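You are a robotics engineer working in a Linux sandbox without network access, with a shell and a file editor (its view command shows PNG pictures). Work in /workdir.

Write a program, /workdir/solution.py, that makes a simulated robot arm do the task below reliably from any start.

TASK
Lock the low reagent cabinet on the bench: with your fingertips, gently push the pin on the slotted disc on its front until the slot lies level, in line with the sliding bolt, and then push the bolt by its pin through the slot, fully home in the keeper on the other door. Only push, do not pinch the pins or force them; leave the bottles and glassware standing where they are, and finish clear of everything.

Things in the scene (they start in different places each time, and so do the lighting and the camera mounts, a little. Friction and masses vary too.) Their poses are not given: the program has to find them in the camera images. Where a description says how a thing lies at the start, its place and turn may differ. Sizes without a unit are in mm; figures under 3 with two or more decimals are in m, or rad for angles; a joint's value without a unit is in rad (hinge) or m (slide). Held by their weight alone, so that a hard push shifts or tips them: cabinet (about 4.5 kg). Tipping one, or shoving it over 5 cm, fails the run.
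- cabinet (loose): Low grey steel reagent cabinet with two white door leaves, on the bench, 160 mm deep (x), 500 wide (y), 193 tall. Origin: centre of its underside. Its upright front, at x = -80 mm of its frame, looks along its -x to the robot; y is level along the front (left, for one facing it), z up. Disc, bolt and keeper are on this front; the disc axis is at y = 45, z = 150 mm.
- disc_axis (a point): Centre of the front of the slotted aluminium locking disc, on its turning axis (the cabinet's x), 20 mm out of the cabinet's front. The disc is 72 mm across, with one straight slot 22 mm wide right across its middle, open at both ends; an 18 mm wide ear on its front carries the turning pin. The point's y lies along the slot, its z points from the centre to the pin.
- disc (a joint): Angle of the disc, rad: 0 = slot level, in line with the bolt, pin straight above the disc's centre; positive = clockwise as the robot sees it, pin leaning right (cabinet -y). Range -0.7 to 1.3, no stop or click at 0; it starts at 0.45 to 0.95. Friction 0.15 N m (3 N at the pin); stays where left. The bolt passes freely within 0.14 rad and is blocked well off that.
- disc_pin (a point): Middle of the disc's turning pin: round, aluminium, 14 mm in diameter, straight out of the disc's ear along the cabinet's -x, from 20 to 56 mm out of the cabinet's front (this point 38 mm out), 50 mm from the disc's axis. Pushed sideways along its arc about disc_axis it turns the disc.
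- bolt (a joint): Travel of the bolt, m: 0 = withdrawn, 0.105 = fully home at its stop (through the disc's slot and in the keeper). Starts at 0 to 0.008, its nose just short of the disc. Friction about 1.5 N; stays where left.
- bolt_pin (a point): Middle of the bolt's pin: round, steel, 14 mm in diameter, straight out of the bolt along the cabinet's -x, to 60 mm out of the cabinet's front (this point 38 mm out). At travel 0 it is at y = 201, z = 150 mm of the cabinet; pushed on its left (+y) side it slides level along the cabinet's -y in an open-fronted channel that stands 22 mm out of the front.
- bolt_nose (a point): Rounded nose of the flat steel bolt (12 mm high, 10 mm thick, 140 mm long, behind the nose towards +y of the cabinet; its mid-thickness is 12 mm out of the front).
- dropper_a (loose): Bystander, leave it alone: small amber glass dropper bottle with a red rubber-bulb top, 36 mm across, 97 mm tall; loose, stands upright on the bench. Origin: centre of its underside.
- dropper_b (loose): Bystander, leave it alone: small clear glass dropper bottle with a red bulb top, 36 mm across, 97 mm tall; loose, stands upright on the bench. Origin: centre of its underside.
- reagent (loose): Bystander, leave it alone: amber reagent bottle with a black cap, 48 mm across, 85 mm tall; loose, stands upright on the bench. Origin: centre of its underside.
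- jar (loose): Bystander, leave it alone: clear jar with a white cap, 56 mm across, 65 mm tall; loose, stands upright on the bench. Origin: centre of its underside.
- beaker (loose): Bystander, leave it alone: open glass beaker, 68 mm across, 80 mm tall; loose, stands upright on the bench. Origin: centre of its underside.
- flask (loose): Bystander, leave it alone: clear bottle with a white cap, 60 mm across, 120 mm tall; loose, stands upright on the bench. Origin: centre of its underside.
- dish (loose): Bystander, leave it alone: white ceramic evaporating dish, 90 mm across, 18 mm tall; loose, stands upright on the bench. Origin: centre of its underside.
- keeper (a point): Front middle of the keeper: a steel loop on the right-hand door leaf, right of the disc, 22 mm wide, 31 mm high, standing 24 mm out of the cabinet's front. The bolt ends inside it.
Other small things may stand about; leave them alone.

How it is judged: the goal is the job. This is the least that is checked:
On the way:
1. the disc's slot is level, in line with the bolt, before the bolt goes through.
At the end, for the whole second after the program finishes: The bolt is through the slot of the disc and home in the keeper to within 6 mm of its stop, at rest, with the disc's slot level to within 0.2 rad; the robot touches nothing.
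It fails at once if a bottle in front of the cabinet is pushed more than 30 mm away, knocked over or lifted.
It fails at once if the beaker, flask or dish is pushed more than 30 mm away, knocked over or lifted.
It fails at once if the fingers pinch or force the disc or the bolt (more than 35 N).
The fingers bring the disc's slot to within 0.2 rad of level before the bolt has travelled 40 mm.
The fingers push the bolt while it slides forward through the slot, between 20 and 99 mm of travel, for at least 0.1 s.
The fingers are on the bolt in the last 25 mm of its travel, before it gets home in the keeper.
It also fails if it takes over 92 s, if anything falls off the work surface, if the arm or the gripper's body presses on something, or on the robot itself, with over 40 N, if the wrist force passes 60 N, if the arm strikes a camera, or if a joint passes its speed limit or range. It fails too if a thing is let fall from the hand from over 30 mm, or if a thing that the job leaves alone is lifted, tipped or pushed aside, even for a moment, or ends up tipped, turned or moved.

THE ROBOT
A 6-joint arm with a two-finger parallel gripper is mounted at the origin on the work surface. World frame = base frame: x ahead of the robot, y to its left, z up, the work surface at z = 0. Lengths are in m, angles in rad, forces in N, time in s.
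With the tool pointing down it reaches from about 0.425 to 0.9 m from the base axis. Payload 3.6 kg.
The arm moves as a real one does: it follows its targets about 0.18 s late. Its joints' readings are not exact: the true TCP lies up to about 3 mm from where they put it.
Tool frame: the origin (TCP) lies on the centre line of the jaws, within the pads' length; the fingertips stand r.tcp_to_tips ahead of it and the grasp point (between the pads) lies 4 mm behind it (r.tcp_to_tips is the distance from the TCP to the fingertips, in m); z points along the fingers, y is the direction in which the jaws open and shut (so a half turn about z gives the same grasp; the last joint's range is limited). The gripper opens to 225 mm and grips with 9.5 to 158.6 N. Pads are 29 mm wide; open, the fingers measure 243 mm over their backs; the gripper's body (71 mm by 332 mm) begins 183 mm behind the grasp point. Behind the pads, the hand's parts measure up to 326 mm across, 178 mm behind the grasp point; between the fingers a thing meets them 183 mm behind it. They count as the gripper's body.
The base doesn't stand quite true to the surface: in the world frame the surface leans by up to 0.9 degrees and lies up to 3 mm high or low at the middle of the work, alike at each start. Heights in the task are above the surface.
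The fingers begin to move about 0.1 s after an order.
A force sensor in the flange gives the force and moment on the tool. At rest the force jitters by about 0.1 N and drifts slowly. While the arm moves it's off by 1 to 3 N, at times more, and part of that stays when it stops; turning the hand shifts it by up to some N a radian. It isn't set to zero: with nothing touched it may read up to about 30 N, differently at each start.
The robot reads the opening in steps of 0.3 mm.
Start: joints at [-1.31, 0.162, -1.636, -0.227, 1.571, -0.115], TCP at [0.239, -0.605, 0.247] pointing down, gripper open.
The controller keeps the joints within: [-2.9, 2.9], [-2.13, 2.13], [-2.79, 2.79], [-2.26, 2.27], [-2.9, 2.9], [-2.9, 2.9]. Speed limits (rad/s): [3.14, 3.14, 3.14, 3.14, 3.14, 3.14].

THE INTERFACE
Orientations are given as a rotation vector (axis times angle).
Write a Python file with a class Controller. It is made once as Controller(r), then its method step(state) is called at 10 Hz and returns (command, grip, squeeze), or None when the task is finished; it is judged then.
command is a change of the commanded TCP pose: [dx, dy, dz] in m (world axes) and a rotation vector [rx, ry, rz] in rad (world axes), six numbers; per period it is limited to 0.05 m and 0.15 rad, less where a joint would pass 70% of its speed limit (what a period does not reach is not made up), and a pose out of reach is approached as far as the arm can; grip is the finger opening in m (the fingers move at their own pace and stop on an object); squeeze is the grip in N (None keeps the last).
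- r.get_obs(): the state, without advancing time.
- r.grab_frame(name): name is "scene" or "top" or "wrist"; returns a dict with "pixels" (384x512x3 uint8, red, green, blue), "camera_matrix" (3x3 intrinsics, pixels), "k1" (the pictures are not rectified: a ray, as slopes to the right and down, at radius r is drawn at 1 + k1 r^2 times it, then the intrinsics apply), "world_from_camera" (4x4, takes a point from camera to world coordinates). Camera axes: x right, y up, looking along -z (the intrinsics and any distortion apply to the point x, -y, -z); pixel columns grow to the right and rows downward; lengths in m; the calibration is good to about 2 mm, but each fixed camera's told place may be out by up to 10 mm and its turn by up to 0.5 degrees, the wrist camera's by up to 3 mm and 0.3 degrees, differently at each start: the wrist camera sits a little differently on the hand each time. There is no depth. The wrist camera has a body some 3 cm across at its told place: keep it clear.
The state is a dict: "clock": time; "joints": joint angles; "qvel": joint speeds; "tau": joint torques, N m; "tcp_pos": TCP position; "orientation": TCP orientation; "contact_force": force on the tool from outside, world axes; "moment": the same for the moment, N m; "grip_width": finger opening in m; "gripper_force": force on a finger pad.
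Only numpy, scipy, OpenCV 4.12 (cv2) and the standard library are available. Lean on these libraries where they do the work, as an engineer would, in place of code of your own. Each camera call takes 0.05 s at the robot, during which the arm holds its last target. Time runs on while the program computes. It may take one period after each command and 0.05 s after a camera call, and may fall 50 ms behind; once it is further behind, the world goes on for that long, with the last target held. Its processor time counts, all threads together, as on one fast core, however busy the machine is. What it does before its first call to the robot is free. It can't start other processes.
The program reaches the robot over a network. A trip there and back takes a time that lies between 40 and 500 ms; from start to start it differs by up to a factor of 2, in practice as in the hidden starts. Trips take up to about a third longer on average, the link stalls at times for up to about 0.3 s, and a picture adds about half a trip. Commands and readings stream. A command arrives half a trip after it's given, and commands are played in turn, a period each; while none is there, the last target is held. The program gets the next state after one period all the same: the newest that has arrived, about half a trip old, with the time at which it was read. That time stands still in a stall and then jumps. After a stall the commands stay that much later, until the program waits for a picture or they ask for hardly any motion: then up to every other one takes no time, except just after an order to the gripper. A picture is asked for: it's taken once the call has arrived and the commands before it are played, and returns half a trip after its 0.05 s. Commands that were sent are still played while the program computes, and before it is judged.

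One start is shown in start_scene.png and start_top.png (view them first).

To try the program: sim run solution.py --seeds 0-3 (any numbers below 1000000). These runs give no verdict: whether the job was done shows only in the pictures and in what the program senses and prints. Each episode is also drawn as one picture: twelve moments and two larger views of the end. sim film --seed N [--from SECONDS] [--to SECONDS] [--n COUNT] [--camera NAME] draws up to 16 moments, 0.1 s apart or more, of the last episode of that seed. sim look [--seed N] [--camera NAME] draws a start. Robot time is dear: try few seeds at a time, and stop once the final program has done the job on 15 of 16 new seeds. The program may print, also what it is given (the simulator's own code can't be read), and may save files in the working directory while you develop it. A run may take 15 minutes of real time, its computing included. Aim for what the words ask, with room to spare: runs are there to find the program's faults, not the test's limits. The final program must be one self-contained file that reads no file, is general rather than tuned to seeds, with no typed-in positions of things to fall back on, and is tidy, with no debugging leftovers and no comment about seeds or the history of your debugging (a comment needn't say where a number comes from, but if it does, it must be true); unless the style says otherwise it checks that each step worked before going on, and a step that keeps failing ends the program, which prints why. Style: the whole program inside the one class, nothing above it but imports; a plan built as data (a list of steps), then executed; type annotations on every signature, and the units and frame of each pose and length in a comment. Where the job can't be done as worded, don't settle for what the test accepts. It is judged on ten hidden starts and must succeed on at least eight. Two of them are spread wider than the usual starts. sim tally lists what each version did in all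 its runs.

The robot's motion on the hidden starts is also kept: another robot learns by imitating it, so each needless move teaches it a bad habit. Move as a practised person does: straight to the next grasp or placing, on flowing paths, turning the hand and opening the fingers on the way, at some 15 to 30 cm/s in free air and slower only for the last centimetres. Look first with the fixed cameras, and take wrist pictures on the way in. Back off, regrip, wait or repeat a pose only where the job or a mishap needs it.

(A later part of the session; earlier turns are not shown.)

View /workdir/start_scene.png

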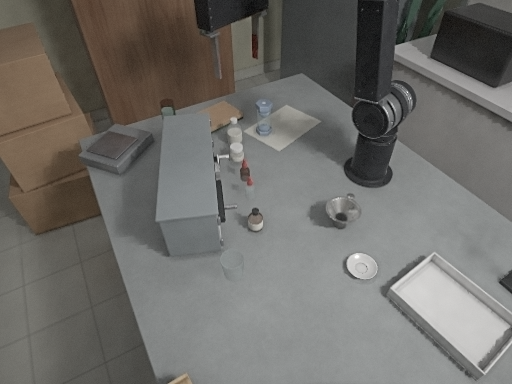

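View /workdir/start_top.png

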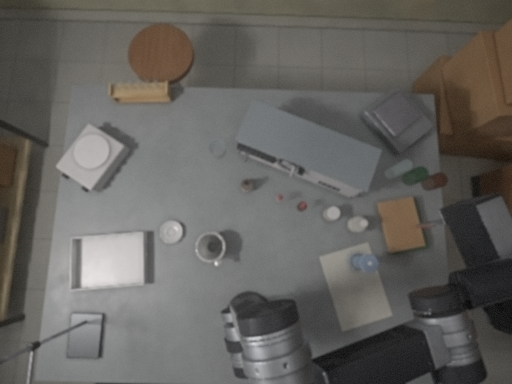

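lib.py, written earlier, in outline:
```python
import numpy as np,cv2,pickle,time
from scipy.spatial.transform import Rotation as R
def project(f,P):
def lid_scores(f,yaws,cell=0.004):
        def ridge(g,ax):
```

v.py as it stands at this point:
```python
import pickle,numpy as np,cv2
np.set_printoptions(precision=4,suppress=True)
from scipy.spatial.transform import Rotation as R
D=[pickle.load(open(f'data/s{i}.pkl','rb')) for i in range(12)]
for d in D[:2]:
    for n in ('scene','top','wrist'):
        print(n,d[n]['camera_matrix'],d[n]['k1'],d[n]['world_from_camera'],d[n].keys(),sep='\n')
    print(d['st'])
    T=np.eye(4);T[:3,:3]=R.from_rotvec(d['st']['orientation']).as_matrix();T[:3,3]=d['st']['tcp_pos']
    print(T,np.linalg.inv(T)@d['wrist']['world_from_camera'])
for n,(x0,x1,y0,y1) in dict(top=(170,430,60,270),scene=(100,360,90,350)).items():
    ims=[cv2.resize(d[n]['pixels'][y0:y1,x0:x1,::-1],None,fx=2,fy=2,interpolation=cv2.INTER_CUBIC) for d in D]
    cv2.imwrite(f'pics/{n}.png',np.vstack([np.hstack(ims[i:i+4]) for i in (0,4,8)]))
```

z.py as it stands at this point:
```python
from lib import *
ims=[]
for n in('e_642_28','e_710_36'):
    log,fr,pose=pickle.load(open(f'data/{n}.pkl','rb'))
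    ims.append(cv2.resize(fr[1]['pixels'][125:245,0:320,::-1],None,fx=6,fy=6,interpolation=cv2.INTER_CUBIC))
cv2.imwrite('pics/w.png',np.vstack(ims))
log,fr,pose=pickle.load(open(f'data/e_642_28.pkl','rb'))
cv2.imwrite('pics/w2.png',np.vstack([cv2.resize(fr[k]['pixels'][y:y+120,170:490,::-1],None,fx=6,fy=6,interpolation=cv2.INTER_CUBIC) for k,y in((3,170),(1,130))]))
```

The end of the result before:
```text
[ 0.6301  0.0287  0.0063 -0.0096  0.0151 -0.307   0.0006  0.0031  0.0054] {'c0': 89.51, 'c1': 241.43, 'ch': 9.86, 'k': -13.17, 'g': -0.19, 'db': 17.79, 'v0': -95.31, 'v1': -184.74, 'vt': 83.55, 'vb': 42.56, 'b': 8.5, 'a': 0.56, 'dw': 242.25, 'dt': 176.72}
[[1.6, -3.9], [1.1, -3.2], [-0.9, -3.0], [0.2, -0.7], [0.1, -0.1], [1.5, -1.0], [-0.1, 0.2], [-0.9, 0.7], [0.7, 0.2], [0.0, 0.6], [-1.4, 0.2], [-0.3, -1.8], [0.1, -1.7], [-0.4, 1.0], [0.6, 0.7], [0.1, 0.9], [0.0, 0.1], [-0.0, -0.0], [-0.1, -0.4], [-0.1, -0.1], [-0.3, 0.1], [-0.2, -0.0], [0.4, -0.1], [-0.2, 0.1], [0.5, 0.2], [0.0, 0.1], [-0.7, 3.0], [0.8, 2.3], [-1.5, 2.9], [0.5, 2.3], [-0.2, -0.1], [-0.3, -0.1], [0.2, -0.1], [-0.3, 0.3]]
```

```bash
cd /workdir; cat > solution.py <<'E'
import itertools
from typing import Any, Callable, Generator, NamedTuple, Optional

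import cv2
import numpy as np
from scipy.ndimage import gaussian_filter1d, map_coordinates
from scipy.optimize import least_squares
from scipy.spatial.transform import Rotation, Slerp


class Controller:
    """Locks the reagent cabinet by pushing its two pins with the shut fingers.

    Lengths are in m, angles in rad, forces in N, times in s, picture places in px.
    Frames: "world" is the robot's base; "cabinet" has its origin under the cabinet's
    middle, x into its front, y to the left, z up; "tool" is at the TCP.
    A cabinet pose is (x, y, z, rotation vector) of the cabinet frame in the world.
    """

    # An action yields one TCP command per period and raises Mishap if it goes wrong.
    Action = Generator[np.ndarray, None, None]

    class Mishap(Exception):
        """A step did not work; the message says why."""

    class Step(NamedTuple):
        name: str
        action: Callable[[], Any]
        tries: int

    class Waypoint(NamedTuple):
        tip: np.ndarray  # middle of the shut fingertips, m, cabinet frame
        tilt: float  # lean of the fingers from straight down towards the cabinet, rad
        speed: float  # on the way to this point, m/s

    PERIOD = 0.1  # s
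    SQUEEZE = 15.0  # N, holds the empty fingers shut

    # The cabinet, m, cabinet frame. Boxes are (lowest corner, highest corner).
    FRONT_X = -0.080
    LID = ((-0.083, -0.253, 0.190), (0.083, 0.253, 0.193))
    CHANNEL = ((-0.102, 0.0895, 0.140), (-0.080, 0.2415, 0.160))
    KEEPER = ((-0.104, -0.024, 0.1345), (-0.080, -0.002, 0.1655))
    DOOR_SILL = ((-0.080, -0.230, 0.016), (-0.080, 0.230, 0.016))  # the doors' lower edge
    DISC_Y, LOCK_Z = 0.045, 0.150  # disc axis; the bolt slides at the same height
    PIN_ARM, PIN_RADIUS = 0.050, 0.007
    DISC_PIN_X = (-0.106, -0.136)  # the part of each pin that stands free
    BOLT_PIN_X = (-0.110, -0.140)
    BOLT_PIN_Y, BOLT_HOME = 0.201, 0.105  # pin at no travel; travel at the stop

    # The shut fingers, m.
    FINGER_HALF = 0.009  # from the centre line to a finger's back
    PAD_CORNER = (0.0145, 0.0, 0.008)  # end of the pads' seam on the camera's side, tool frame

    # Where the fingertips work, m, cabinet frame; tilts in rad.
    VIEW_TIP, VIEW_TILT = (-0.185, -0.040, 0.250), 0.52
    PUSH_X, PUSH_TILT = -0.126, 0.26  # more tilt would fold the elbow to its limit
    OVER_Z = 0.230  # passes above both pins and the lid
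    GAP = 0.010  # left beside a pin when coming down next to it

    # Speeds, m/s.
    FAST, BRISK, NEAR, PUSH, CREEP = 0.28, 0.18, 0.07, 0.045, 0.004

    LEVEL = 0.07  # rad, disc angle that counts as level
    HOME = 0.004  # m, bolt shortfall that counts as home
    STOP_FORCE = 4.0  # N, rise that tells the bolt is on its stop
    JAM_FORCE = 14.0  # N, rise that breaks off any move near the cabinet

    def __init__(self, r: Any) -> None:
        self.r = r
        self.state: dict = {}
        self.position = np.zeros(3)  # commanded TCP, m, world
        self.rotation = Rotation.identity()  # commanded tool orientation, world
        self.pose = np.zeros(6)  # cabinet pose
        self.camera_shift = np.zeros(3)  # wrist camera's true place less its told one, m, camera frame
        self.disc_angle = 0.0  # rad
        self.bolt_travel = 0.0  # m
        self.plan = [
            self.Step("find the cabinet", self.find_cabinet, 2),
            self.Step("look at the lock", self.look_at_lock, 3),
            self.Step("level the slot", self.level_slot, 4),
            self.Step("push the bolt home", self.push_bolt, 3),
        ]
        self.commands = self.execute()

    def step(self, state: dict) -> Optional[tuple[np.ndarray, float, float]]:
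        self.state = state
        command = next(self.commands, None)
        return None if command is None else (command, 0.0, self.SQUEEZE)

    def execute(self) -> Action:
        """Run the plan; a step is repeated if it fails, and ends the program if it keeps failing."""
        for step in self.plan:
            for attempt in range(1, step.tries + 1):
                try:
                    yield from step.action()
                    break
                except self.Mishap as mishap:
                    print(f"{step.name}, try {attempt} of {step.tries}: {mishap}")
            else:
                print(f"Giving up: could not {step.name}.")
                return
        print(f"Locked: disc at {self.disc_angle:.3f} rad, bolt at {self.bolt_travel * 1000:.1f} mm.")

    # ---------------------------------------------------------------- steps

    def find_cabinet(self) -> Action:
        """Place the cabinet to a centimetre or two with the fixed cameras."""
        top, scene = self.r.grab_frame("top"), self.r.grab_frame("scene")
        self.pose = self.search_bench(top, scene)
        self.take_up_pose()
        yield from ()

    def look_at_lock(self) -> Action:
        """Bring the hand before the lock, then measure cabinet and pins with the wrist camera."""
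        yield from self.move([self.Waypoint(np.array(self.VIEW_TIP), self.VIEW_TILT, self.FAST)], blend=0.25)
        frame = yield from self.wrist_picture()
        self.camera_shift = self.measure_camera_shift(frame)
        self.pose = self.fit_cabinet(frame, self.search_front(frame))
        self.disc_angle = self.measure_disc(frame)
        self.bolt_travel = self.measure_bolt(frame)

    def level_slot(self) -> Action:
        """Push the disc's pin along its arc to the top, ease off, and check the angle."""
        start = self.disc_angle
        side = -np.sign(start)  # the side of the pin that the fingers are on, along cabinet y
        beside = np.array([0.0, side * (self.PIN_RADIUS + self.FINGER_HALF), 0.0])
        gap = np.array([0.0, side * self.GAP, 0.0])
        # The tips rise a little faster than the pin, so that friction helps it round.
        arc = [self.disc_pin(share * start) + beside - (0.0, 0.0, 0.011 + 0.011 * share * abs(start))
               for share in np.linspace(1.0, 0.0, 8)]
        path = self.way_down_to(arc[0] + gap)
        path += [self.Waypoint(tip, self.PUSH_TILT, self.PUSH) for tip in arc]
        yield from self.move(path, guarded=True)
        yield from self.move([self.Waypoint(arc[-1] + gap / 2, self.PUSH_TILT, self.PUSH)], blend=0.06)
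        frame = yield from self.wrist_picture()
        self.disc_angle = self.measure_disc(frame)
        if abs(self.disc_angle) > self.LEVEL:
            raise self.Mishap(f"the disc stands at {self.disc_angle:.2f} rad")

    def push_bolt(self) -> Action:
        """Slide the bolt to its stop, withdraw, and check the lock."""
        yield from self.move(
            self.way_down_to(self.bolt_push_tip(self.bolt_travel - self.GAP))
            + [self.Waypoint(self.bolt_push_tip(self.BOLT_HOME - 0.003), self.PUSH_TILT, self.PUSH)],
            guarded=True)
        yield from self.seat_bolt()
        eased = self.tip() + (0.0, self.GAP, 0.0)
        clear = np.array([self.VIEW_TIP[0], eased[1] + 3 * self.GAP, self.OVER_Z])
        yield from self.move([self.Waypoint(eased, self.PUSH_TILT, self.NEAR),
                              self.Waypoint(clear, self.PUSH_TILT, self.BRISK)])
        frame = yield from self.wrist_picture()
        self.pose = self.fit_cabinet(frame, self.pose)
        self.disc_angle = self.measure_disc(frame)
        self.bolt_travel = self.measure_bolt(frame)
        if self.bolt_travel < self.BOLT_HOME - self.HOME:
            raise self.Mishap(f"the bolt stands at {self.bolt_travel * 1000:.0f} mm")

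    def seat_bolt(self) -> Action:
        """Creep on until the stop is felt, at most a few millimetres past where it should be."""
        along = Rotation.from_rotvec(self.pose[3:]).apply((0.0, -1.0, 0.0))  # world
        sliding = self.state["contact_force"]
        advance = along * self.CREEP * self.PERIOD  # m, world
        while self.tip()[1] > self.bolt_push_tip(self.BOLT_HOME + 0.004)[1]:
            if (sliding - self.state["contact_force"]) @ along > self.STOP_FORCE:
                return
            yield self.command_to(self.position + advance, self.rotation)

    # ---------------------------------------------------------------- geometry

    def disc_pin(self, angle: float) -> np.ndarray:
        """Where the fingers meet the axis of the disc's pin, m, cabinet frame."""
        return np.array([self.PUSH_X, self.DISC_Y - self.PIN_ARM * np.sin(angle),
                         self.LOCK_Z + self.PIN_ARM * np.cos(angle)])

    def bolt_push_tip(self, travel: float) -> np.ndarray:
        """Fingertips that touch the left of the bolt's pin at this travel, m, cabinet frame."""
        return np.array([self.PUSH_X, self.BOLT_PIN_Y - travel + self.PIN_RADIUS + self.FINGER_HALF,
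                         self.LOCK_Z - 0.013])

    def tip(self) -> np.ndarray:
        """The commanded fingertips, m, cabinet frame."""
        world = self.position + self.rotation.apply((0.0, 0.0, self.r.tcp_to_tips))
        return Rotation.from_rotvec(self.pose[3:]).inv().apply(world - self.pose[:3])

    @staticmethod
    def to_world(pose: np.ndarray, points: np.ndarray) -> np.ndarray:
        """Take points (m) from the cabinet frame to the world."""
        return points @ Rotation.from_rotvec(pose[3:]).as_matrix().T + pose[:3]

    # ---------------------------------------------------------------- motion

    def way_down_to(self, goal: np.ndarray) -> list[Waypoint]:
        """Path from here to a spot (m, cabinet frame) beside a pin, over whatever pins lie between."""
        here = self.tip()
        above = goal + (-0.008, 0.0, 0.030)
        path = []
        if here[0] > self.PUSH_X - 0.030:
            if np.linalg.norm(goal - here) < 2 * self.GAP:
                return []
            path.append(self.Waypoint(np.array([here[0] - 0.008, here[1], self.OVER_Z]), self.PUSH_TILT, self.NEAR * 1.5))
            path.append(self.Waypoint(np.array([above[0], here[1] + 0.6 * (above[1] - here[1]), self.OVER_Z]), self.PUSH_TILT, self.BRISK))
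        return path + [self.Waypoint(above, self.PUSH_TILT, self.BRISK),
                       self.Waypoint(goal, self.PUSH_TILT, self.NEAR)]

    def move(self, path: list[Waypoint], blend: float = 0.1, guarded: bool = False) -> Action:
        """Follow the waypoints in one flowing move, its corners and ends rounded over `blend` s."""
        cabinet = Rotation.from_rotvec(self.pose[3:])
        rotations, positions, times = [self.rotation], [self.position], [0.0]
        for point in path:
            rotation = cabinet * Rotation.from_euler("xy", [np.pi, -point.tilt])
            position = self.to_world(self.pose, point.tip) - rotation.apply((0.0, 0.0, self.r.tcp_to_tips))
            times.append(times[-1] + max(np.linalg.norm(position - positions[-1]) / point.speed,
                                         (rotation * rotations[-1].inv()).magnitude() / 0.6, 0.01))
            rotations.append(rotation)
            positions.append(position)
        fine = 10  # samples per period
        tick, lead = self.PERIOD / fine, 2 * blend
        periods = int(np.ceil((times[-1] + 2 * lead) / self.PERIOD))
        clock = np.clip(np.arange(periods * fine + 1) * tick - lead, 0.0, times[-1])
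        track = np.column_stack([np.interp(clock, times, axis) for axis in np.transpose(positions)] + [clock])
        track = gaussian_filter1d(track, blend / tick, axis=0, mode="nearest", truncate=2.0)[fine::fine]
        turns = Slerp(times, Rotation.concatenate(rotations))(np.clip(track[:, 3], 0.0, times[-1]))
        unloaded = self.state["contact_force"]
        for position, rotation in zip(track[:, :3], turns):
            force = np.linalg.norm(self.state["contact_force"] - unloaded)
            if guarded and force > self.JAM_FORCE:
                raise self.Mishap(f"the fingers met {force:.0f} N")
            yield self.command_to(position, rotation)

    def command_to(self, position: np.ndarray, rotation: Rotation) -> np.ndarray:
        """The command that takes the TCP to this pose (m, world)."""
        command = np.r_[position - self.position, (rotation * self.rotation.inv()).as_rotvec()]
        self.position, self.rotation = position, rotation
        return command

    def take_up_pose(self) -> None:
        """Count further moves from where the resting arm is."""
        self.state = self.r.get_obs()
        self.position = np.array(self.state["tcp_pos"])
        self.rotation = Rotation.from_rotvec(self.state["orientation"])

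    def wrist_picture(self) -> Generator[np.ndarray, None, dict]:
        """Let the arm catch up with its target, then take a wrist picture."""
        for _ in range(2):
            yield np.zeros(6)
        frame = self.r.grab_frame("wrist")
        self.take_up_pose()
        return frame

    # ---------------------------------------------------------------- vision: basics

    @staticmethod
    def project(frame: dict, points: np.ndarray, shift: np.ndarray = np.zeros(3)) -> np.ndarray:
        """Pixels of world points (m), for a camera `shift` (m, camera frame) off its told place."""
        pose, matrix = frame["world_from_camera"], frame["camera_matrix"]
        local = (points - pose[:3, 3]) @ pose[:3, :3] - shift
        slopes = local[..., :2] * (1.0, -1.0) / -local[..., 2:]
        slopes *= 1.0 + frame["k1"] * np.minimum((slopes ** 2).sum(-1, keepdims=True), 2.0)
        return slopes * matrix.diagonal()[:2] + matrix[:2, 2]

    def cabinet_pixels(self, frame: dict, pose: np.ndarray, points: np.ndarray) -> np.ndarray:
        """Wrist-picture pixels of points (m, cabinet frame)."""
        return self.project(frame, self.to_world(pose, points), self.camera_shift)

    def eye(self, frame: dict, pose: np.ndarray) -> np.ndarray:
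        """The camera's place, m, cabinet frame."""
        return Rotation.from_rotvec(pose[3:]).inv().apply(frame["world_from_camera"][:3, 3] - pose[:3])

    @staticmethod
    def brightness(frame: dict, blur: float) -> np.ndarray:
        """Smoothed log brightness, in which contrast depends little on the lighting."""
        return cv2.GaussianBlur(np.log(frame["pixels"].astype(np.float32).mean(2) + 30.0), (0, 0), blur)

    @staticmethod
    def slope(image: np.ndarray, pixels: np.ndarray, normals: np.ndarray) -> np.ndarray:
        """Rise of the image per px along the normals."""
        ahead, behind = (map_coordinates(image, np.moveaxis(p[..., ::-1], -1, 0), order=1, mode="nearest")
                         for p in (pixels + 0.5 * normals, pixels - 0.5 * normals))
        return ahead - behind

    def in_view(self, frame: dict, pixels: np.ndarray) -> np.ndarray:
        """Which pixels of a wrist picture show the scene rather than the hand."""
        height, width = frame["pixels"].shape[:2]
        column, row = self.seam_pixel(frame, self.camera_shift)
        u, v = pixels[..., 0], pixels[..., 1]
        fingers = (v > row - 4) & (np.abs(u - column - 0.06 * (v - row)) < 13 + 0.23 * (v - row))
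        return (u > 4) & (u < width - 5) & (v > 4) & (v < row + 74) & ~fingers

    # ---------------------------------------------------------------- vision: fixed cameras

    def search_bench(self, top: dict, scene: dict) -> np.ndarray:
        """Cabinet pose at which both pictures show the lid's outline, and the top one the dark channel."""
        cell, size, reach = 0.004, 261, 0.65  # map cell, m; cells a side; x of the map's middle, m, world
        axis = (np.arange(size) - size // 2) * cell
        grid = np.stack(np.meshgrid(axis + reach, axis, indexing="ij"), -1)  # m, world

        def plan_view(frame: dict, height: float) -> np.ndarray:
            pixels = self.project(frame, np.dstack([grid, np.full((size, size), height)]))
            return cv2.remap(self.brightness(frame, 0.8), pixels.astype(np.float32), None,
                             cv2.INTER_LINEAR, borderMode=cv2.BORDER_REPLICATE)

        def at(image: np.ndarray, x: float, y: float) -> np.ndarray:
            return np.roll(image, (-round(x / cell), -round(y / cell)), (0, 1))

        def edges(rise: np.ndarray, across: int) -> np.ndarray:
            strength = np.abs(rise) / (np.abs(rise) + 0.013)
            return strength - 0.35 * (np.roll(strength, 3, across) + np.roll(strength, -3, across))

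        def outline(view: np.ndarray) -> np.ndarray:
            x, y = self.LID[1][:2]
            long = cv2.blur(edges(cv2.blur(cv2.Sobel(view, -1, 0, 1, scale=1 / 8), (9, 1)), 0), (119, 1))
            short = cv2.blur(edges(cv2.blur(cv2.Sobel(view, -1, 1, 0, scale=1 / 8), (1, 9)), 1), (1, 35))
            return at(long, x, 0) + at(long, -x, 0) + 0.6 * (at(short, 0, y) + at(short, 0, -y))

        def channel(view: np.ndarray) -> np.ndarray:
            x, y, _ = np.mean(self.CHANNEL, 0)
            bar = cv2.blur(view, (35, 3))
            darker = np.minimum(at(bar, x + 0.024, y), at(bar, x - 0.024, y)) - at(bar, x, y)
            return 2.0 * np.clip(darker, 0.0, 0.3)

        views = [plan_view(top, self.LID[1][2]), plan_view(scene, self.LID[1][2]), plan_view(top, self.LOCK_Z)]
        best, pose = -np.inf, np.zeros(6)
        for yaw in np.arange(-0.75, 0.76, 0.03):
            turn = cv2.getRotationMatrix2D((size // 2, size // 2), -np.degrees(yaw), 1.0)
            top_lid, scene_lid, top_lock = (
                cv2.warpAffine(view, turn, (size, size), borderMode=cv2.BORDER_REPLICATE) for view in views)
            # The dilation allows for the two cameras' disagreement.
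            score = outline(top_lid) + channel(top_lock) + cv2.dilate(outline(scene_lid), np.ones((9, 9)))
            row, column = np.unravel_index(score.argmax(), score.shape)
            if score[row, column] > best:
                best, pose = score[row, column], np.array([reach, 0.0, 0.0, 0.0, 0.0, yaw])
                pose[:3] = self.to_world(pose, np.array([axis[row], axis[column], 0.0]))
        self.q = best
        if best < 1.9:
            raise self.Mishap("nothing on the bench looks like the cabinet")
        return pose

    # ---------------------------------------------------------------- vision: wrist camera

    def seam_pixel(self, frame: dict, shift: np.ndarray) -> np.ndarray:
        """Where the end of the pads' seam is due in a wrist picture taken at the present pose."""
        return self.project(frame, self.position + self.rotation.apply(self.PAD_CORNER), shift)

    def measure_camera_shift(self, frame: dict) -> np.ndarray:
        """Mounting error of the wrist camera (m, camera frame), from the red seam of the shut pads."""
        due = self.seam_pixel(frame, np.zeros(3))
        left, top = int(due[0]) - 16, int(due[1]) - 12
        patch = frame["pixels"][top:top + 40, left:left + 34].astype(float)
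        red = np.clip((patch[..., 0] - patch[..., 1:].mean(2)) / (patch.sum(2) / 3 + 20.0) - 0.15, 0.0, 0.35)
        widths = red.sum(1)
        full = np.median(widths[-15:])
        if full < 0.5:
            raise self.Mishap("the shut pads are not in the wrist picture")
        first = int(np.argmax(widths > full / 2))
        row = first - (widths[first] - full / 2) / (widths[first] - widths[first - 1])
        rows = np.arange(first + 2, len(red))
        columns = red[rows] @ np.arange(red.shape[1]) / np.maximum(widths[rows], 1e-6)
        seen = np.array([left + np.polyval(np.polyfit(rows, columns, 1, w=widths[rows]), row), top + row])
        depth = np.linalg.norm(self.position - frame["world_from_camera"][:3, 3])  # m
        return np.r_[(due - seen) * (1.0, -1.0) * depth / frame["camera_matrix"][0, 0], 0.0]

    def landmarks(self, frame: dict, pose: np.ndarray) -> tuple[np.ndarray, np.ndarray, np.ndarray]:
        """Visible outline points (m, cabinet frame), their outward picture normals, and which rim a dark part."""
        eye = self.eye(frame, pose)
        lines = [(*np.array(self.DOOR_SILL), np.zeros(3), 0.016, False)] if eye[0] < self.FRONT_X - 0.1 else []
        for box, spacing, dark in ((self.LID, 0.014, False), (self.CHANNEL, 0.005, True), (self.KEEPER, 0.003, True)):
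            box = np.array(box)
            facing = np.array([eye < box[0], eye > box[1]])
            for along, i, j in itertools.product(range(3), range(2), range(2)):
                a, b = (along + 1) % 3, (along + 2) % 3
                if facing[i, a] != facing[j, b]:
                    ends = box.copy()
                    ends[:, a], ends[:, b] = box[i, a], box[j, b]
                    lines.append((*ends, box.mean(0), spacing, dark))
        points, normals, darks = [], [], []
        self.ids = []
        for start, end, inside, spacing, dark in lines:
            first, last, middle = self.cabinet_pixels(frame, pose, np.array([start, end, inside]))
            if np.linalg.norm(last - first) < 7:
                continue
            normal = (last - first)[::-1] * (1.0, -1.0) / np.linalg.norm(last - first)
            line = np.linspace(start, end, int(np.linalg.norm(end - start) / spacing) + 2)[1:-1]
            points += list(line)
            normals += [normal * np.sign(normal @ (first - middle))] * len(line)
            darks += [dark] * len(line)
            self.ids += [str((np.r_[start, end] * 1000).round().astype(int))] * len(line)
        points, normals, darks = np.array(points), np.array(normals), np.array(darks)
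        shown = self.in_view(frame, self.cabinet_pixels(frame, pose, points))
        self.ids = np.array(self.ids)[shown]
        return points[shown], normals[shown], darks[shown]

    def search_front(self, frame: dict) -> np.ndarray:
        """The cabinet pose near the rough one whose landmarks lie best on the picture's edges."""
        points, normals, dark = self.landmarks(frame, self.pose)
        image = self.brightness(frame, 1.8)
        steps = np.arange(-0.032, 0.033, 0.004)  # m
        shifts = np.array(list(itertools.product(steps, steps, [0.0])))  # m, world
        best, found = -np.inf, self.pose
        for yaw in np.arange(-0.045, 0.046, 0.015):
            pose = self.pose + (0.0, 0.0, 0.0, 0.0, 0.0, yaw)
            pixels = self.project(frame, self.to_world(pose, points) + shifts[:, None], self.camera_shift)
            rise = self.slope(image, pixels, normals)
            score = np.where(dark, np.tanh(rise / 0.1), 0.5 * np.tanh(np.abs(rise) / 0.03)).sum(1)
            if score.max() > best:
                best, found = score.max(), pose + np.r_[shifts[score.argmax()], 0.0, 0.0, 0.0]
        return found

    def fit_cabinet(self, frame: dict, pose: np.ndarray) -> np.ndarray:
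        """Refine a cabinet pose by laying its landmarks on the nearest edges of a wrist picture."""
        grey = cv2.GaussianBlur(frame["pixels"].astype(np.float32).mean(2), (0, 0), 0.8)
        prior, spread = pose, np.array([0.01, 0.01, 0.005, 0.012, 0.012, 0.02])  # m and rad
        for reach in (6.0, 3.0, 2.0):  # px
            points, normals, dark = self.landmarks(frame, pose)
            offsets = np.arange(-reach, reach + 0.01, 0.2)
            probes = self.cabinet_pixels(frame, pose, points) + offsets[:, None, None] * normals
            tangents = normals[:, ::-1] * (1.0, -1.0)
            rise = np.mean([self.slope(grey, probes + k * tangents, normals) for k in (-1.5, 0.0, 1.5)], 0)
            rise = np.where(dark, rise, np.abs(rise))
            peak = rise.argmax(0)
            found = (rise.max(0) > np.where(dark, 6.0, 2.5)) & (peak > 0) & (peak < len(offsets) - 1)
            edges = probes[peak, np.arange(len(points))]
            weights = found * np.where(dark, 1.0, 0.6)

            def misfit(trial: np.ndarray) -> np.ndarray:
                distance = ((self.cabinet_pixels(frame, trial, points) - edges) * normals).sum(1)
                return np.r_[weights * distance, 0.5 * (trial - prior) / spread]

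            fit = least_squares(misfit, pose, loss="cauchy", f_scale=reach / 4, x_scale=spread, ftol=1e-4)
            pose = fit.x
        matched = (found & (np.abs(fit.fun[:-6]) < 1.0))[dark].mean()
        self.dbg = (points, normals, edges, found, self.ids); self.q = matched
        if matched < 0.55:
            raise self.Mishap(f"only {matched:.0%} of the channel's and keeper's outline matches the picture")
        return pose

    def pin_scores(self, frame: dict, centres: np.ndarray, span: tuple[float, float]) -> np.ndarray:
        """How well a pin's outline shows for each trial axis (y, z) spanning x (m, cabinet frame); 0 to 1."""
        sight = centres - self.eye(frame, self.pose)[1:]
        sight /= np.linalg.norm(sight, axis=1, keepdims=True)
        across = sight[:, ::-1] * (1.0, -1.0)

        def rim(x: float, angle: float) -> np.ndarray:
            place = centres + self.PIN_RADIUS * (np.cos(angle) * across + np.sin(angle) * sight)
            return self.cabinet_pixels(frame, self.pose, np.insert(place, 0, x, axis=1))

        flank = np.linspace(span[0], span[1] + 0.002, 4)
        pieces = [(rim(a, angle), rim(b, angle)) for angle in (0.0, np.pi) for a, b in zip(flank, flank[1:])]
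        # The end face's outline is its far rim if that face is in sight, else its near one.
        far = np.sign(span[1] - self.eye(frame, self.pose)[0])
        pieces += [(rim(span[1], far * a), rim(span[1], far * (a + 0.9))) for a in (0.67, 1.57)]
        first, last = np.moveaxis(np.array(pieces), 1, 0)
        normals = (last - first)[..., ::-1] * (1.0, -1.0) / np.linalg.norm(last - first, axis=-1, keepdims=True)
        image = self.brightness(frame, 0.7)
        rise = np.abs(self.slope(image, np.linspace(first, last, 8), normals).mean(0))
        return (rise / (rise + 0.03)).mean(0)

    def measure_disc(self, frame: dict) -> float:
        """The disc's angle, rad."""
        angles = np.arange(-0.7, 1.3, 0.005)
        scores = self.pin_scores(frame, np.array([self.disc_pin(a)[1:] for a in angles]), self.DISC_PIN_X)
        self.ds = angles, scores
        if scores.max() < 0.3:
            raise self.Mishap("the disc's pin does not show")
        return float(angles[scores.argmax()])

    def measure_bolt(self, frame: dict) -> float:
        """The bolt's travel, m."""
        travels = np.arange(-0.003, self.BOLT_HOME + 0.003, 0.00025)
        centres = np.column_stack([self.BOLT_PIN_Y - travels, np.full(len(travels), self.LOCK_Z)])
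        scores = self.pin_scores(frame, centres, self.BOLT_PIN_X)
        self.bs = travels, scores
        if scores.max() < 0.3:
            raise self.Mishap("the bolt's pin does not show")
        return float(travels[scores.argmax()])
E
cat > off.py <<'E'
from lib import *
from solution import Controller
class Rb: tcp_to_tips=0.008
TC=np.array([[-0.0016,0.9773,0.2121,0.0867],[1,0.0014,0.0011,-0.0056],[0.0008,0.2121,-0.9773,-0.2862],[0,0,0,1]])
def setpose(c,f):
    T=f['world_from_camera']@np.linalg.inv(TC);c.position=T[:3,3];c.rotation=R.from_matrix(T[:3,:3])
def second(x,s,w):
    k=s.argmax();return s.max(),s[np.abs(x-x[k])>w].max()
def over(c,f,sc=4,box=(0,512,100,280)):
    im=cv2.resize(f['pixels'][...,::-1],None,fx=sc,fy=sc,interpolation=cv2.INTER_CUBIC)
    P=list(c.landmarks(f,c.pose)[0])
    for (y,z),xs in((c.disc_pin(c.disc_angle)[1:],c.DISC_PIN_X),((c.BOLT_PIN_Y-c.bolt_travel,.15),c.BOLT_PIN_X)):
        P+=[(x,y+.007*np.cos(a),z+.007*np.sin(a)) for x in xs for a in np.linspace(0,6.28,17)]
    for uv in c.cabinet_pixels(f,c.pose,np.array(P)): cv2.circle(im,tuple((((uv+.5)*sc-.5)*16).astype(int)),16,(0,255,0),-1,cv2.LINE_AA,4)
    return im[box[2]*sc:box[3]*sc,box[0]*sc:box[1]*sc]
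if __name__=='__main__':
  for i in range(12):
    d=pickle.load(open(f'data/s{i}.pkl','rb'));c=Controller(Rb);t=time.process_time()
    print(i,c.search_bench(d['top'],d['scene']),c.q,time.process_time()-t)
  ims=[];res={}
  for n in('e_642_28','e_710_36'):
    log,fr,pose=pickle.load(open(f'data/{n}.pkl','rb'))
    for k,f in enumerate(fr):
        c=Controller(Rb);c.pose=np.r_[pose[:2],0,0,0,pose[2]];setpose(c,f);t=time.process_time()
        try:
            c.camera_shift=c.measure_camera_shift(f);c.pose=c.fit_cabinet(f,c.search_front(f))
            c.disc_angle=c.measure_disc(f);c.bolt_travel=c.measure_bolt(f)
        except c.Mishap as e: print(e);continue
        print(c.camera_shift,c.pose,'%.2f'%c.q,np.array([c.disc_angle,*second(*c.ds,.06),c.bolt_travel,*second(*c.bs,.003),time.process_time()-t]))
        p,nn,e,fo,ids=c.dbg;r=((e-c.cabinet_pixels(f,c.pose,p))*nn).sum(1)
        for i in set(ids):
            if (fo&(ids==i)).any():res.setdefault(i,[]).append(round(float(np.median(r[fo&(ids==i)])),1))
        if k<2: ims.append(over(c,f,box=(0,512,130,230)))
  for k in sorted(res):print(k,res[k])
  cv2.imwrite('pics/w.png',np.vstack(ims))
E
python off.py
```

View /workdir/pics/w.png

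```text
0 [ 0.6426  0.0279  0.      0.      0.     -0.33  ] 4.1547318 0.35255279500000003
1 [ 0.6282 -0.0594  0.      0.      0.     -0.03  ] 4.183365 0.27600988400000004
2 [ 0.6541 -0.1255  0.      0.      0.     -0.36  ] 3.9173038 0.217525427
3 [ 0.6867  0.0322  0.      0.      0.     -0.24  ] 3.2696362 0.1974606889999997
4 [0.6315 0.0835 0.     0.     0.     0.03  ] 4.283727 0.18868979900000005
5 [ 0.6708 -0.0789  0.      0.      0.      0.06  ] 3.622233 0.20982532499999973
6 [0.5992 0.1729 0.     0.     0.     0.33  ] 4.021895 0.27642882400000035
7 [0.7077 0.0395 0.     0.     0.     0.06  ] 3.2070956 0.3102173979999998
8 [0.6279 0.0399 0.     0.     0.     0.24  ] 3.930413 0.26541919699999994
9 [0.6676 0.1709 0.     0.     0.     0.33  ] 3.6836252 0.2983290040000002
10 [ 0.6785 -0.015   0.      0.      0.     -0.36  ] 4.0810385 0.2648396820000003
11 [ 0.6206  0.1191  0.      0.      0.     -0.09  ] 3.9727864 0.3091709009999999
[0.0001 0.0064 0.    ] [ 0.6376  0.0274 -0.0002 -0.0013  0.0009 -0.3083] 0.73 [0.93   0.7079 0.5803 0.0065 0.7329 0.5993 0.1228]
[0.0002 0.0054 0.    ] [ 0.6373  0.0277 -0.0005 -0.0029 -0.0008 -0.3093] 0.72 [0.93   0.8067 0.6245 0.007  0.7472 0.5214 0.119 ]
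[0.0001 0.006  0.    ] [ 0.6376  0.0267  0.0004 -0.004  -0.0004 -0.3095] 0.73 [0.79   0.5294 0.4523 0.0073 0.7756 0.5498 0.104 ]
[0.0001 0.0059 0.    ] [ 0.6391  0.026   0.0014 -0.005   0.0081 -0.3047] 0.75 [0.57   0.8639 0.7047 0.007  0.836  0.6914 0.1074]
[0.0001 0.0063 0.    ] [ 0.6417  0.0258 -0.0005 -0.0004  0.0086 -0.3012] 0.73 [0.57   0.8115 0.7576 0.0065 0.8075 0.5526 0.1002]
[0.001  0.0039 0.    ] [ 0.7073  0.0402 -0.0009 -0.0009  0.0141  0.0588] 0.89 [1.035  0.7758 0.6978 0.0023 0.8153 0.6714 0.1181]
[0.0011 0.0034 0.    ] [ 0.707   0.0397 -0.0005 -0.006   0.0129  0.0578] 0.82 [1.18   0.6195 0.577  0.0023 0.832  0.694  0.12  ]
[0.001  0.0046 0.    ] [ 0.7076  0.0386  0.0002 -0.0058  0.0147  0.0562] 0.78 [1.03   0.728  0.6523 0.0023 0.8399 0.7149 0.1099]
only 54% of the channel's and keeper's outline matches the picture
[0.0009 0.0043 0.    ] [ 0.7129  0.0383 -0.0001 -0.0107  0.0017  0.057 ] 0.62 [0.855  0.8003 0.7738 0.0023 0.6403 0.4687 0.0948]
[  83 -253  193   83  253  193] [0.0, 0.3, 0.0, 0.1, 0.3, 0.0, 0.1, 0.2, 0.1]
[ -80 -230   16  -80  230   16] [0.6, 0.5, 0.4, 0.4, 0.6, 0.0, 0.2, 0.3, 0.1]
[ -83 -253  190  -83  253  190] [1.0, 0.6, 0.6, 0.4, 0.6, 0.1, -0.0, 0.1, -0.1]
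[ -83 -253  193   83 -253  193] [-0.0, -0.1, -0.0, 1.5, -0.4]
[-102   90  140  -80   90  140] [-1.4, -0.2, -0.7, -0.8, -0.2, -0.5]
[-102   90  140 -102   90  160] [-1.6, -1.9]
[-102   90  140 -102  242  140] [-0.9, -1.0, -0.9, 0.2, -0.4, -0.4, -0.2, -0.3, -0.0]
[-102   90  160  -80   90  160] [-0.0, 0.0, -0.2]
[-102  242  140  -80  242  140] [0.4]
[-102  242  140 -102  242  160] [-1.5, -1.0, -1.3, -0.8, -1.4, -1.1, -1.3]
[-102  242  160  -80  242  160] [1.5, 1.7, 1.1, 1.4, 1.0, 1.8, 1.5, 0.2]
[-104   -2  134  -80   -2  134] [-0.6, -0.6, -0.4]
[-104   -2  134 -104   -2  166] [-0.4, 0.2, -0.0, -0.2, -0.2]
[-104   -2  166  -80   -2  166] [0.2, -0.0, 0.9, 1.6, 1.6]
[-104  -24  134  -80  -24  134] [-0.8, -0.4]
[-104  -24  134 -104   -2  134] [-1.6, -1.5, -1.7, -0.5, -0.4, -0.3, 0.0, -0.3, -0.2]
[-104  -24  134 -104  -24  166] [-0.0, 0.2, -0.1, -0.1, -0.5, -0.9]
[-104  -24  166  -80  -24  166] [0.2, 0.4, 0.5, -0.2, 0.0, 0.0]
[-80  -2 134 -80  -2 166] [0.4, -0.4]
[-80  90 140 -80  90 160] [0.2, 1.2, -1.3, -0.8, 0.5, -0.9]
[-80  90 160 -80 242 160] [-0.2, -0.2, -0.2, 0.2, -0.4, -0.3, -0.2, -0.7, -1.1]
[-80 -24 134 -80 -24 166] [0.2, -0.0]
[-80 -24 166 -80  -2 166] [-0.3, -0.3, -0.2, -1.2, -0.2, -0.8, -1.2, -1.1, -1.4]
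[-83 253 190  83 253 190] [-0.4]
[-83 253 193  83 253 193] [0.0, -0.1, -0.3, -0.2, -0.5, -0.3, -0.2, -0.6]
```

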